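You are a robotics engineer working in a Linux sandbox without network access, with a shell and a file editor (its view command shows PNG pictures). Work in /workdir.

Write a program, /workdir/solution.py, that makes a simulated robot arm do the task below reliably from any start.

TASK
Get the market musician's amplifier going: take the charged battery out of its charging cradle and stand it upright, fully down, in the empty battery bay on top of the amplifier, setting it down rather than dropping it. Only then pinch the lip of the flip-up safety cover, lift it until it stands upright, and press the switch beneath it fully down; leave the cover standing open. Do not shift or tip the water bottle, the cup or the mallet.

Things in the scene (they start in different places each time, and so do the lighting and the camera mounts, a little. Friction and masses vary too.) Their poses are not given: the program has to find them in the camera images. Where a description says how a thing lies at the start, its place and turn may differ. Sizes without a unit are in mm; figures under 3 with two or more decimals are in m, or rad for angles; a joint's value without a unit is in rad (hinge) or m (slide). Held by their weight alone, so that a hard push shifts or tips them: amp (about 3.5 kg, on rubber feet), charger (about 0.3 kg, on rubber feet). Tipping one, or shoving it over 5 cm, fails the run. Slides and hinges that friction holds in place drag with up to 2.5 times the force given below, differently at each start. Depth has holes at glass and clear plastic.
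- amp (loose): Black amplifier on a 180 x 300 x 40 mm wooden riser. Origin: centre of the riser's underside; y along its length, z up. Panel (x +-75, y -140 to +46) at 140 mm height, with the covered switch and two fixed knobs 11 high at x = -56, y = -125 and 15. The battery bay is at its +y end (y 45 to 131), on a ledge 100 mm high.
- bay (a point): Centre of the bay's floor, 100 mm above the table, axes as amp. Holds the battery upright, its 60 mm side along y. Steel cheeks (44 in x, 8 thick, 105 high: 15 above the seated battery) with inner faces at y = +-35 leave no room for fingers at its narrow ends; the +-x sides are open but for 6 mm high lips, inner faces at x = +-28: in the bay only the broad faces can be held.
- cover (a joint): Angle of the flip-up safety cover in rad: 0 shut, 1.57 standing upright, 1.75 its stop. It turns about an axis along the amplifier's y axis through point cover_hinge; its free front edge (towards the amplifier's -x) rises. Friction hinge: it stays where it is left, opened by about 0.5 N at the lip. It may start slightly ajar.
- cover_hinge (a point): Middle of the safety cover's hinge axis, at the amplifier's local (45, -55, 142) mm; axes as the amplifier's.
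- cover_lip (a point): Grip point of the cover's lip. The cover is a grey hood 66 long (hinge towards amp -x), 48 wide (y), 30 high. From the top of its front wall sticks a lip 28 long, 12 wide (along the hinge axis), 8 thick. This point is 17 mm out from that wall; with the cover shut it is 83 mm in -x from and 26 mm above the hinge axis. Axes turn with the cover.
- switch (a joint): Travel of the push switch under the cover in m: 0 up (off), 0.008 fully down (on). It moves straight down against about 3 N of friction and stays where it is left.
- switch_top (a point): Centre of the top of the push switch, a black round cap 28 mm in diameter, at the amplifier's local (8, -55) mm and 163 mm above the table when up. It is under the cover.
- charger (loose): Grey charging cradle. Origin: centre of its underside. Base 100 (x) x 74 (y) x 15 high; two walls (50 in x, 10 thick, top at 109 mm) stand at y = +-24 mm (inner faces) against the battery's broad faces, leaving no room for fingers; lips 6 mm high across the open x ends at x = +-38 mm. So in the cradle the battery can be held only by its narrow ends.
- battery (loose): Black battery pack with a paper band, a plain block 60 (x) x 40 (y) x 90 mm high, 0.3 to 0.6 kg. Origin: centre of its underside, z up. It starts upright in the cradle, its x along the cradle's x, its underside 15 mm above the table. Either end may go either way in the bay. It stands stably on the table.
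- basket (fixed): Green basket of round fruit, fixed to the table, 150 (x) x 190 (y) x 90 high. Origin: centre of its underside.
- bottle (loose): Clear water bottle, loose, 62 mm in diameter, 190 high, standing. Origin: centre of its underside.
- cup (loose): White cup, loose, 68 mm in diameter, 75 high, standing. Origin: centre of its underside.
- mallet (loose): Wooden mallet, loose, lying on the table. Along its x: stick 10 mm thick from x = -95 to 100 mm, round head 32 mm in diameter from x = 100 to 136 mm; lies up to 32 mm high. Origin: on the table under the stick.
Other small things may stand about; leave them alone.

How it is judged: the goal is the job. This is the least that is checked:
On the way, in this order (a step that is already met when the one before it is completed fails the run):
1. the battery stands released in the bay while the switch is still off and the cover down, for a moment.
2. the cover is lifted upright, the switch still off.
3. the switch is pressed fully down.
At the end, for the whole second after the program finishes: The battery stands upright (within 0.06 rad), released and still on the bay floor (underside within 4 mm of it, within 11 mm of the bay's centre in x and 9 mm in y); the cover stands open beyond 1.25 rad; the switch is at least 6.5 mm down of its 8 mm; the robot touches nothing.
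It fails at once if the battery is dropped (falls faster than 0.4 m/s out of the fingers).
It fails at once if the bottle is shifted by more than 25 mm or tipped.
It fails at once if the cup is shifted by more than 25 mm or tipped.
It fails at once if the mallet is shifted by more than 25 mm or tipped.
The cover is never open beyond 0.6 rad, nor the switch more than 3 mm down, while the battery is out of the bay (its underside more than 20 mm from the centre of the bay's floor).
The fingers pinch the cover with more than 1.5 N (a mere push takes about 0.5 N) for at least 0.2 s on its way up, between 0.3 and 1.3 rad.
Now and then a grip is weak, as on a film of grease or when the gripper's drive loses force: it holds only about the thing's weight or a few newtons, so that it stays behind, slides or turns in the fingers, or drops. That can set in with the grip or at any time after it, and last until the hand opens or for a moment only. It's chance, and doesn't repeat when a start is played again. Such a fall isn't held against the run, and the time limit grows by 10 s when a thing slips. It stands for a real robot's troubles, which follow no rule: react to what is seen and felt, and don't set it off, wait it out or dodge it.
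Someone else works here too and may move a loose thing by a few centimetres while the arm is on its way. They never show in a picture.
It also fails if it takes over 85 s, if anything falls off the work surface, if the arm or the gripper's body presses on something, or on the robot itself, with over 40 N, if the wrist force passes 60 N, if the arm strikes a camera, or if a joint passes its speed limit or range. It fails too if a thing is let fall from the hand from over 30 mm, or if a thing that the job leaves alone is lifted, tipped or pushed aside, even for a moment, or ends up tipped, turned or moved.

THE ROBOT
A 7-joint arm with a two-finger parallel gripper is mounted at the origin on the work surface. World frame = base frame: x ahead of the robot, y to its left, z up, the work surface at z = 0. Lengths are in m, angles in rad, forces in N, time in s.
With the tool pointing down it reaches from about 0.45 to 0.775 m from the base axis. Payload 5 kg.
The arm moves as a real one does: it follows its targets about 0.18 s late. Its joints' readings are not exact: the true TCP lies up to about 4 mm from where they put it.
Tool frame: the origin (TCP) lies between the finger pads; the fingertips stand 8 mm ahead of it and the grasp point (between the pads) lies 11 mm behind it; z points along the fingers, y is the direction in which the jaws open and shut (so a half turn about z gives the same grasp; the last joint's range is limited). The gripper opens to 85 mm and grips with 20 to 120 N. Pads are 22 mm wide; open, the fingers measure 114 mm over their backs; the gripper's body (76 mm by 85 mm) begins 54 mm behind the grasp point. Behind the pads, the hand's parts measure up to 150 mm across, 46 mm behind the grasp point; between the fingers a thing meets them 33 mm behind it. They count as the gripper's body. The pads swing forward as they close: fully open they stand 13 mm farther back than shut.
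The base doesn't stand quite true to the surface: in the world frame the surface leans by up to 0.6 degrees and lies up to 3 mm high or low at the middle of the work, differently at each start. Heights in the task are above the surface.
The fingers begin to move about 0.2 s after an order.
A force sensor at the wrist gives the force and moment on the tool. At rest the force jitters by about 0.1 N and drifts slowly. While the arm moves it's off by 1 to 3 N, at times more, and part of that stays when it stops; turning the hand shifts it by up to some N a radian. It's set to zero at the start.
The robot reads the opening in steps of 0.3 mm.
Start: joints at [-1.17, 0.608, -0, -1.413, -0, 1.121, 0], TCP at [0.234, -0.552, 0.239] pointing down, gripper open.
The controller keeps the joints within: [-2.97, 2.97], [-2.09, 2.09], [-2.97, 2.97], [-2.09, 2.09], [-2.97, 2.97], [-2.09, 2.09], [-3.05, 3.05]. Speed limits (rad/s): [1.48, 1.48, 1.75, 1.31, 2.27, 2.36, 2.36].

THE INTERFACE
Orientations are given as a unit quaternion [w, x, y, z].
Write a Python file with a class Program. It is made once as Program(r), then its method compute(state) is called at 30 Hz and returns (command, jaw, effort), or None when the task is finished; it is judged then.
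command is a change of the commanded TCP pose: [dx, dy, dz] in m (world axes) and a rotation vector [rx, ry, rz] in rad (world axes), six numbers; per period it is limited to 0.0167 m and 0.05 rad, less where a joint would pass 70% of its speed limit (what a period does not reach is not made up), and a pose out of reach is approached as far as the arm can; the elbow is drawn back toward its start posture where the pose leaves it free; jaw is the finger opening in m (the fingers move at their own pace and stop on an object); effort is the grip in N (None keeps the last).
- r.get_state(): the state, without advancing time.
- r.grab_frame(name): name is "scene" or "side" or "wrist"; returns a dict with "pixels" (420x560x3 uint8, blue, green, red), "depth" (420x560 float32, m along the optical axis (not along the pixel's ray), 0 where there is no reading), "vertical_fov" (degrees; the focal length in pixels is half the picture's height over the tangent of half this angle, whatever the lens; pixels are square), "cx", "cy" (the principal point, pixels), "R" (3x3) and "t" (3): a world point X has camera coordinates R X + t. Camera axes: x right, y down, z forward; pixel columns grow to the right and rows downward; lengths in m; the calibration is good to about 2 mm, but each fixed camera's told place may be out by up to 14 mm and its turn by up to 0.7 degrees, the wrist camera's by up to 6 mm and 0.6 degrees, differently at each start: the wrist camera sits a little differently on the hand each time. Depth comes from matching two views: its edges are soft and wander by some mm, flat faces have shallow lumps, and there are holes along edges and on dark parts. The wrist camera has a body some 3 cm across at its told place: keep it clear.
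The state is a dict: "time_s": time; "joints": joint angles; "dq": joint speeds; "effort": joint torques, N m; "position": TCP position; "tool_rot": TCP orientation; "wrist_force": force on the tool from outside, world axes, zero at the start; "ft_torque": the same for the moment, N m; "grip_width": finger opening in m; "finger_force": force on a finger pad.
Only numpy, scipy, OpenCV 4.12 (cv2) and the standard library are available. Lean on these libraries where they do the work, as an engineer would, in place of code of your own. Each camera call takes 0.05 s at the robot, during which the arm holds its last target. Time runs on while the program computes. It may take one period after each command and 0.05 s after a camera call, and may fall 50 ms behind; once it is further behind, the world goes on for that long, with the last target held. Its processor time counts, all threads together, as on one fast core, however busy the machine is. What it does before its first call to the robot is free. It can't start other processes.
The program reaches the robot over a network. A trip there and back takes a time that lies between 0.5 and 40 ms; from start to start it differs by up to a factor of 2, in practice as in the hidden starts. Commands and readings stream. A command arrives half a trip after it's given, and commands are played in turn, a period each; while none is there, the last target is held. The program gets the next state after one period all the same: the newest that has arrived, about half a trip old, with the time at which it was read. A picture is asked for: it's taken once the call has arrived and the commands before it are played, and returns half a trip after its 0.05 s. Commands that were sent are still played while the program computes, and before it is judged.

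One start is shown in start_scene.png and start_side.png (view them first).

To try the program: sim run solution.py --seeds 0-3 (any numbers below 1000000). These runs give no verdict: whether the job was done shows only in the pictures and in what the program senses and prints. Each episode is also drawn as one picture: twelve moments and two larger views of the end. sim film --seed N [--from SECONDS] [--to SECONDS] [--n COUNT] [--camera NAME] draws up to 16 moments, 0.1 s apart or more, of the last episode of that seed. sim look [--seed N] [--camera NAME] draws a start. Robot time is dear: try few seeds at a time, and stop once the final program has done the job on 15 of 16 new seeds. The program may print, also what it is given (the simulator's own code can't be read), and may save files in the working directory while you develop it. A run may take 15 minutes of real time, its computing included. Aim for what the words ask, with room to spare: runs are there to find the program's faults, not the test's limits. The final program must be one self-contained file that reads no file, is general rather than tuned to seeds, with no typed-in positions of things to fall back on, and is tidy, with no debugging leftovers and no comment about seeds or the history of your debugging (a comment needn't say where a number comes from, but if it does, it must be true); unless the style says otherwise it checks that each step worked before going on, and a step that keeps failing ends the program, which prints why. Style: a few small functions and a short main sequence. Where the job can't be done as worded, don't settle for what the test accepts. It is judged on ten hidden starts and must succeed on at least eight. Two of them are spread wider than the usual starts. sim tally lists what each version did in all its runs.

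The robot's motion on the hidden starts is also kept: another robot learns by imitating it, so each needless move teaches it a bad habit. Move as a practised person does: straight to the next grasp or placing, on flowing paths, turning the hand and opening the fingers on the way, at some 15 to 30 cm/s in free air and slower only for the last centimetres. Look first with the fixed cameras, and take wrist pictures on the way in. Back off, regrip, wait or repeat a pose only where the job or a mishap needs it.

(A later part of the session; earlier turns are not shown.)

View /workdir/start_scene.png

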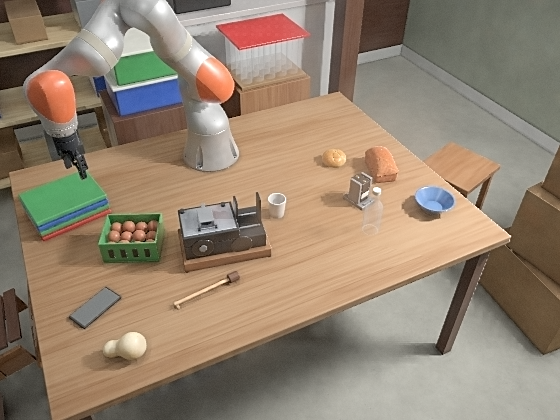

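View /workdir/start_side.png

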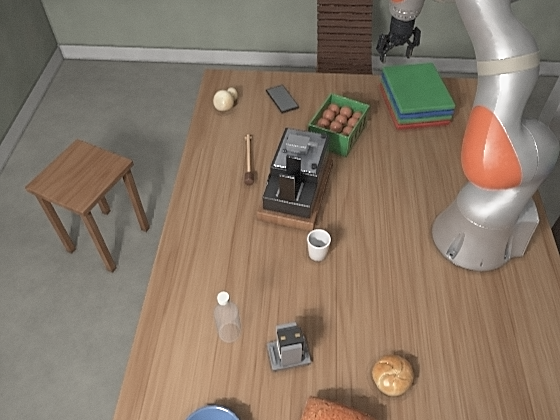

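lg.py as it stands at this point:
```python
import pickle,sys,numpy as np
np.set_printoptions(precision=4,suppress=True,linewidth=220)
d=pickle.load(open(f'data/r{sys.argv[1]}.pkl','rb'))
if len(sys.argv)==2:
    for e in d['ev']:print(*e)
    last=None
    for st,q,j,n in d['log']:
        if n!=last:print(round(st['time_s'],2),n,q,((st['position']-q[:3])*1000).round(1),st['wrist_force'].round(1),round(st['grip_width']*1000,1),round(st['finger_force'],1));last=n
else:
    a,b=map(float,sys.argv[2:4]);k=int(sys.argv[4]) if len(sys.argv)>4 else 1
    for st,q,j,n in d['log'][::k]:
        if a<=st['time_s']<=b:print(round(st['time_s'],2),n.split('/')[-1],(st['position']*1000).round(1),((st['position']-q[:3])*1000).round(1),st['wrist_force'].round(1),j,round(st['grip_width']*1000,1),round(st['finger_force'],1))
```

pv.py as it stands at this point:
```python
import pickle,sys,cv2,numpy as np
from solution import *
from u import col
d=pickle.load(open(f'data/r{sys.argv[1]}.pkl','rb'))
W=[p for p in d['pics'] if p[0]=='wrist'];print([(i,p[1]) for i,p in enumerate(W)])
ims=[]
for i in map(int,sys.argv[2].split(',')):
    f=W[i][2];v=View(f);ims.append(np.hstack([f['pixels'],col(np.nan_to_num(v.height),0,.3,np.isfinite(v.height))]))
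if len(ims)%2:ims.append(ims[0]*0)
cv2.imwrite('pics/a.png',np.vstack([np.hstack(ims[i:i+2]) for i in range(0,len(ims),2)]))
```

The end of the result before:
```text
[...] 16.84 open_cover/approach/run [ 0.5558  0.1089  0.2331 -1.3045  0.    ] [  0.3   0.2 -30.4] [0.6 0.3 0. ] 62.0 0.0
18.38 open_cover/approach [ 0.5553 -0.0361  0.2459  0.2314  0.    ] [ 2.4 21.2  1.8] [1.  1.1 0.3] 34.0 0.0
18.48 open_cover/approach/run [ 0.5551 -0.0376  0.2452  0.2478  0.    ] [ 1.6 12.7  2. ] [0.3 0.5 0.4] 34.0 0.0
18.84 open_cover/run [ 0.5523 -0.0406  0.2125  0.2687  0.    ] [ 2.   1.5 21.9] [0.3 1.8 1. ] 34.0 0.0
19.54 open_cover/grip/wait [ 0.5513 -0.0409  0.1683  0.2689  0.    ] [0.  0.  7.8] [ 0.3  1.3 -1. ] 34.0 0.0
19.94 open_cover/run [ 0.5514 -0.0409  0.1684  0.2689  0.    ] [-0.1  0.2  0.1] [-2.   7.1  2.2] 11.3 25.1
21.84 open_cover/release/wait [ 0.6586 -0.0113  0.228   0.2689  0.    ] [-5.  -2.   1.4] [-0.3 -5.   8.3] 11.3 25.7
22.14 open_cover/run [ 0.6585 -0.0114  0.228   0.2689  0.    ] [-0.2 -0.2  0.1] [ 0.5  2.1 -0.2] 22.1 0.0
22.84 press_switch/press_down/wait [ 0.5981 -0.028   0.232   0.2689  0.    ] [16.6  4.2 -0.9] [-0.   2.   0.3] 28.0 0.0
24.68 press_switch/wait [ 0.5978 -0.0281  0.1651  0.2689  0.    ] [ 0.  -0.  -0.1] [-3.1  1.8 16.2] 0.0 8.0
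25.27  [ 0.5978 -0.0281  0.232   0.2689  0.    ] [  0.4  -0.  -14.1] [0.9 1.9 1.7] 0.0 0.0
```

```bash
cd /workdir; python3 lg.py 1 19.7 22.3 2;python3 lg.py 1 23.5 25;python3 lg.py 1 9.9 10.4; python3 pv.py 1 7,8,9,10
```

View /workdir/pics/a.png

View /workdir/pics/film_15_1.png

```text
19.71 wait [551.3 -40.9 169.9] [-0.   0.   1.6] [ 0.1  1.5 -0.1] 0.0 34.0 0.0
19.77 wait [551.3 -40.9 169.1] [-0.  -0.   0.8] [ 0.5  1.4 -0.3] 0.0 32.5 0.0
19.84 wait [551.3 -40.9 168.7] [-0.  -0.   0.4] [ 0.3  1.4 -0.2] 0.0 23.2 0.0
19.91 wait [551.3 -40.9 168.5] [-0.   0.   0.2] [ 0.5  1.5 -0. ] 0.0 13.3 0.4
19.98 run [551.2 -40.6 168.4] [-0.2  0.3 -0.1] [-2.1  5.6  3.1] 0.0 11.3 25.1
20.04 run [551.2 -40.6 168.4] [-0.5  0.2 -1.2] [-2.4  5.7  3.5] 0.0 11.3 25.2
20.11 run [551.2 -40.6 168.5] [-1.5 -0.  -4. ] [-2.3  5.8  1.2] 0.0 11.3 25.0
20.18 run [551.3 -40.5 168.9] [-3.  -0.5 -8. ] [-1.9  5.9 -1.2] 0.0 11.3 24.7
20.24 run [551.7 -40.4 170.3] [ -4.9  -1.  -11.9] [-1.4  5.8 -3.7] 0.0 11.3 24.4
20.31 run [552.6 -40.2 172.9] [ -6.7  -1.5 -14.6] [-0.4  5.8 -5.7] 0.0 11.3 24.2
20.38 run [554.1 -39.8 176.6] [ -8.2  -1.9 -16. ] [-0.2  5.7 -5.2] 0.0 11.3 24.2
20.44 run [556.2 -39.2 181. ] [ -9.5  -2.3 -16.4] [ 0.6  5.9 -5.8] 0.0 11.3 24.2
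20.51 run [558.8 -38.5 185.8] [-10.6  -2.6 -16.2] [ 0.8  5.6 -5.5] 0.0 11.3 24.2
20.57 run [561.7 -37.8 190.6] [-11.7  -2.9 -15.7] [ 0.7  4.7 -6.2] 0.0 11.3 24.1
20.64 run [564.9 -36.9 195.4] [-12.7  -3.3 -15. ] [ 0.7  4.8 -6.5] 0.0 11.3 24.1
20.71 run [568.5 -36.  200. ] [-13.6  -3.6 -14.2] [ 1.2  4.2 -6.5] 0.0 11.3 24.0
20.77 run [572.3 -35.  204.3] [-14.5  -3.8 -13.2] [ 0.9  3.9 -7. ] 0.0 11.3 23.9
20.84 run [576.4 -33.9 208.4] [-15.3  -4.1 -12.2] [ 0.7  2.9 -6.9] 0.0 11.3 23.8
20.91 run [580.7 -32.7 212.2] [-16.1  -4.4 -11.2] [-0.4  2.1 -7. ] 0.0 11.3 23.8
20.98 run [585.3 -31.5 215.7] [-16.8  -4.6 -10. ] [-0.3  1.7 -6.2] 0.0 11.3 23.7
21.04 run [590.1 -30.2 218.9] [-17.4  -4.8  -8.8] [-1.1  0.9 -5.6] 0.0 11.3 23.6
21.11 run [595.1 -28.9 221.7] [-17.9  -5.   -7.6] [-1.2  0.7 -5. ] 0.0 11.3 23.6
21.18 run [600.3 -27.5 224.2] [-18.4  -5.2  -6.3] [-1.7 -0.2 -4.5] 0.0 11.3 23.6
21.24 run [605.7 -26.1 226.4] [-18.7  -5.4  -5. ] [-2.6 -0.9 -3. ] 0.0 11.3 23.7
21.31 run [611.1 -24.7 228.2] [-19.   -5.5  -3.7] [-2.7 -1.4 -1.4] 0.0 11.3 23.7
21.38 run [616.7 -23.2 229.6] [-19.2  -5.6  -2.3] [-3.1 -2.5 -0. ] 0.0 11.3 23.9
21.44 run [622.4 -21.7 230.6] [-19.2  -5.7  -0.9] [-2.7 -2.9  1.5] 0.0 11.3 24.1
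21.51 run [628.2 -20.1 231.3] [-19.2  -5.7   0.5] [-3.1 -2.9  2.3] 0.0 11.3 24.3
21.57 run [633.9 -18.6 231.4] [-18.5  -5.6   1.7] [-2.7 -3.7  4.1] 0.0 11.3 24.5
21.64 run [639.7 -17.1 231.3] [-16.5  -5.1   2.5] [-1.7 -3.7  5.1] 0.0 11.3 24.8
21.71 run [645.2 -15.6 230.9] [-12.8  -4.1   2.7] [-1.7 -4.4  7.3] 0.0 11.3 25.2
21.77 run [650.  -14.3 230.2] [-8.6 -3.   2.1] [ 0.3 -4.7  7.6] 0.0 11.3 25.5
21.84 wait [653.6 -13.4 229.5] [-5.  -2.   1.4] [-0.3 -5.   8.3] 0.028 11.3 25.7
21.91 wait [655.9 -12.8 228.9] [-2.7 -1.4  0.9] [-0.5 -5.6  7.1] 0.028 11.3 25.7
21.98 wait [657.2 -12.4 228.6] [-1.4 -1.1  0.6] [-0.5 -5.9  7. ] 0.028 11.3 25.7
22.04 wait [657.9 -12.2 228.4] [-0.7 -0.9  0.4] [-0.1 -5.9  6.2] 0.028 11.3 25.7
22.11 wait [658.2 -11.8 228.2] [-0.4 -0.5  0.2] [ 0.6  2.1 -0.1] 0.028 17.3 0.0
22.18 run [658.4 -11.4 228.1] [ 0.1 -0.   0. ] [ 0.4  1.9 -0.1] 0.028 26.9 0.0
22.24 run [658.5 -11.4 228. ] [ 1.9  0.6 -0.1] [0.5 1.7 0.1] 0.028 28.0 0.0
23.51 wait [598.  -28.1 198.9] [ 0.2 -0.  22.9] [ 0.8  1.4 -0.4] 0.0 0.0 0.0
23.54 wait [598.  -28.1 194.9] [ 0.2 -0.  20.3] [ 0.4  2.  -0.5] 0.0 0.0 0.0
23.57 wait [597.9 -28.1 191. ] [ 0.1 -0.  17.4] [ 0.1  1.8 -0.2] 0.0 0.0 0.0
23.61 wait [597.9 -28.1 187.5] [ 0.1  0.  14.4] [ 0.4  1.6 -0.4] 0.0 0.0 0.0
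23.64 wait [597.9 -28.1 184.5] [ 0.1  0.  11.7] [ 0.   1.7 -0.9] 0.0 0.0 0.0
23.68 wait [597.9 -28.1 181.8] [0.1 0.  9.4] [ 0.4  1.5 -0.6] 0.0 0.0 0.0
23.71 wait [597.8 -28.1 179.6] [-0.  -0.   7.5] [ 0.5  1.6 -0.8] 0.0 0.0 0.0
23.74 wait [597.8 -28.1 177.8] [-0.   0.   6.1] [ 0.2  1.5 -0.6] 0.0 0.0 0.0
23.77 wait [597.8 -28.1 176.4] [-0. -0.  5.] [ 0.5  1.6 -0.3] 0.0 0.0 0.0
23.81 wait [597.8 -28.1 175.3] [-0.   0.   4.2] [ 0.5  1.3 -0.3] 0.0 0.0 0.0
23.84 wait [597.8 -28.1 174.4] [-0.   0.   3.6] [ 0.6  1.4 -0.1] 0.0 0.0 0.0
23.88 wait [597.8 -28.1 173.6] [-0.   0.   3.2] [ 0.5  1.8 -0.1] 0.0 0.0 0.0
23.91 wait [597.8 -28.1 173. ] [-0.  -0.   2.9] [-0.3  1.6  5. ] 0.0 0.0 2.5
23.94 wait [597.8 -28.1 172.6] [ 0.  -0.   2.8] [-0.6  1.8  5. ] 0.0 0.0 2.5
23.98 wait [597.8 -28.1 172.1] [ 0.  -0.   2.7] [-0.8  2.   5.2] 0.0 0.0 2.5
24.01 wait [597.8 -28.1 171.7] [ 0.  -0.   2.6] [-1.   2.   5.2] 0.0 0.0 2.5
24.04 wait [597.8 -28.1 171.3] [ 0.  -0.   2.5] [-1.   1.9  5. ] 0.0 0.0 2.5
24.07 wait [597.8 -28.1 170.9] [-0.  -0.   2.4] [-1.2  1.7  5. ] 0.0 0.0 2.5
24.11 wait [597.8 -28.1 170.6] [ 0.  -0.   2.4] [-1.2  1.7  5. ] 0.0 0.0 2.5
24.14 wait [597.8 -28.1 170.2] [ 0.  -0.   2.4] [-1.4  1.9  5.2] 0.0 0.0 2.5
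24.18 wait [597.8 -28.1 169.9] [ 0.  -0.   2.4] [-1.3  1.8  5.6] 0.0 0.0 2.5
24.21 wait [597.8 -28.1 169.5] [ 0.  -0.   2.4] [-1.3  1.7  5.3] 0.0 0.0 2.5
24.24 wait [597.8 -28.1 169.2] [ 0.  -0.   2.4] [-1.2  1.7  5.4] 0.0 0.0 2.5
24.27 wait [597.8 -28.1 168.9] [ 0.  -0.   2.3] [-1.2  1.7  5.6] 0.0 0.0 2.5
24.31 wait [597.8 -28.1 168.5] [-0.  -0.   2.3] [-1.2  1.6  5.3] 0.0 0.0 2.5
24.34 wait [597.8 -28.1 168.2] [ 0.  -0.   2.3] [-1.2  1.5  5.3] 0.0 0.0 2.5
24.38 wait [597.8 -28.1 167.9] [ 0.  -0.   2.3] [-1.3  1.8  5.2] 0.0 0.0 2.5
24.41 wait [597.8 -28.1 167.6] [-0.  -0.   2.3] [-1.3  1.9  5. ] 0.0 0.0 2.5
24.44 wait [597.8 -28.1 167.2] [-0.  -0.   2.3] [-1.3  1.8  5.2] 0.0 0.0 2.5
24.48 wait [597.8 -28.1 166.9] [-0.  -0.   2.3] [-1.3  1.7  5.1] 0.0 0.0 2.5
24.51 wait [597.8 -28.1 166.6] [-0.  -0.   2.3] [-1.1  1.8  5.1] 0.0 0.0 2.5
24.54 wait [597.8 -28.1 166.2] [-0.  -0.   2.3] [-1.1  1.7  5. ] 0.0 0.0 2.5
24.57 wait [597.8 -28.1 165.9] [-0.  -0.   2.3] [-1.3  1.7  5.1] 0.0 0.0 2.5
24.61 wait [597.8 -28.1 165.6] [-0.  -0.   2.3] [-1.1  1.8  5.2] 0.0 0.0 2.5
24.64 wait [597.8 -28.1 165.3] [-0.  -0.   2.3] [-1.1  1.8  5. ] 0.0 0.0 2.5
24.68 wait [597.8 -28.1 165. ] [ 0.  -0.  -0.1] [-3.1  1.8 16.2] 0.0 0.0 8.0
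24.71 wait [597.9 -28.1 164.9] [ 0.1 -0.  -0.7] [-5.1  1.9 22.9] 0.0 0.0 11.3
24.74 wait [597.9 -28.1 164.8] [ 0.1 -0.  -1.9] [-6.3  1.9 28.2] 0.0 0.0 14.1
24.77 wait [597.9 -28.1 164.8] [ 0.1 -0.  -4. ] [-5.9  1.9 23.4] 0.0 0.0 11.6
24.81 wait [597.9 -28.1 164.9] [ 0.  -0.  -7.4] [-4.7  2.  16. ] 0.0 0.0 7.9
24.84 wait [597.8 -28.1 165.2] [ -0.   -0.  -12.1] [-2.4  1.9  4.9] 0.0 0.0 2.5
24.88 wait [597.8 -28.1 165.6] [ -0.   -0.  -17.9] [ 0.3  1.6 -0.9] 0.0 0.0 0.0
24.91 wait [597.8 -28.1 166.5] [ -0.1   0.  -24.1] [ 0.6  1.7 -1.6] 0.0 0.0 0.0
24.94 wait [597.7 -28.1 168.3] [ -0.1  -0.  -30.2] [ 0.6  1.9 -2. ] 0.0 0.0 0.0
24.98 wait [597.7 -28.1 170.9] [ -0.1  -0.  -35.5] [ 0.7  1.2 -2.4] 0.0 0.0 0.0
9.91 wait [334.9 334.9  66.8] [-0.1 -0.1  2.6] [-0.9  2.4 -5. ] 0.0 59.4 44.1
9.94 wait [334.9 334.9  66.3] [-0.1 -0.1  2.3] [-0.8  2.4 -5. ] 0.0 59.4 44.1
9.97 wait [334.9 334.9  65.8] [-0.1 -0.1  2.1] [-0.8  2.3 -5.1] 0.0 59.4 44.1
10.01 wait [334.9 334.9  65.4] [-0.1 -0.1  2. ] [-0.7  2.3 -4.9] 0.0 59.4 44.1
10.04 wait [334.9 334.9  65.1] [-0.1 -0.1  1.9] [-0.5  2.2 -4.8] 0.0 59.4 44.1
10.07 wait [334.9 334.9  64.7] [-0.1 -0.1  1.8] [-0.5  2.3 -4.7] 0.0 59.4 44.1
10.11 wait [334.9 334.9  64.4] [-0.1 -0.1  1.7] [-0.7  2.3 -4.5] 0.0 59.4 44.1
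10.14 wait [335.  335.   64.2] [0. 0. 0.] [-2.  -0.7 18.8] 0.085 59.4 46.8
10.18 wait [335.  335.   64.1] [ 0.   0.  -0.1] [-4.2 -2.8 32.5] 0.085 59.4 48.2
10.21 wait [335.  335.   64.1] [ 0.1  0.1 -0.1] [-6.  -4.6 42.6] 0.085 59.4 49.3
10.24 wait [335.  335.   64.1] [ 0.1  0.1 -0.1] [-5.3 -3.9 35.5] 0.085 59.4 49.0
10.28 wait [335.  335.   64.2] [ 0.  0. -0.] [-4.4 -2.8 27.2] 0.085 59.4 48.1
10.31 wait [335.  335.   64.2] [ 0.  0. -0.] [-3.8 -1.9 21.6] 0.085 59.4 47.4
10.34 wait [335.  335.   64.2] [-0.  0.  0.] [-3.  -1.1 17.2] 0.085 59.4 46.8
10.38 wait [335.  335.   64.2] [-0.  0. -0.] [-0.6  2.2 -0.6] 0.085 60.8 0.0
[(0, 0.0), (1, 4.65), (2, 5.2833), (3, 9.075), (4, 13.975), (5, 14.275), (6, 16.8417), (7, 18.375), (8, 18.8417), (9, 22.8417), (10, 25.275)]
```

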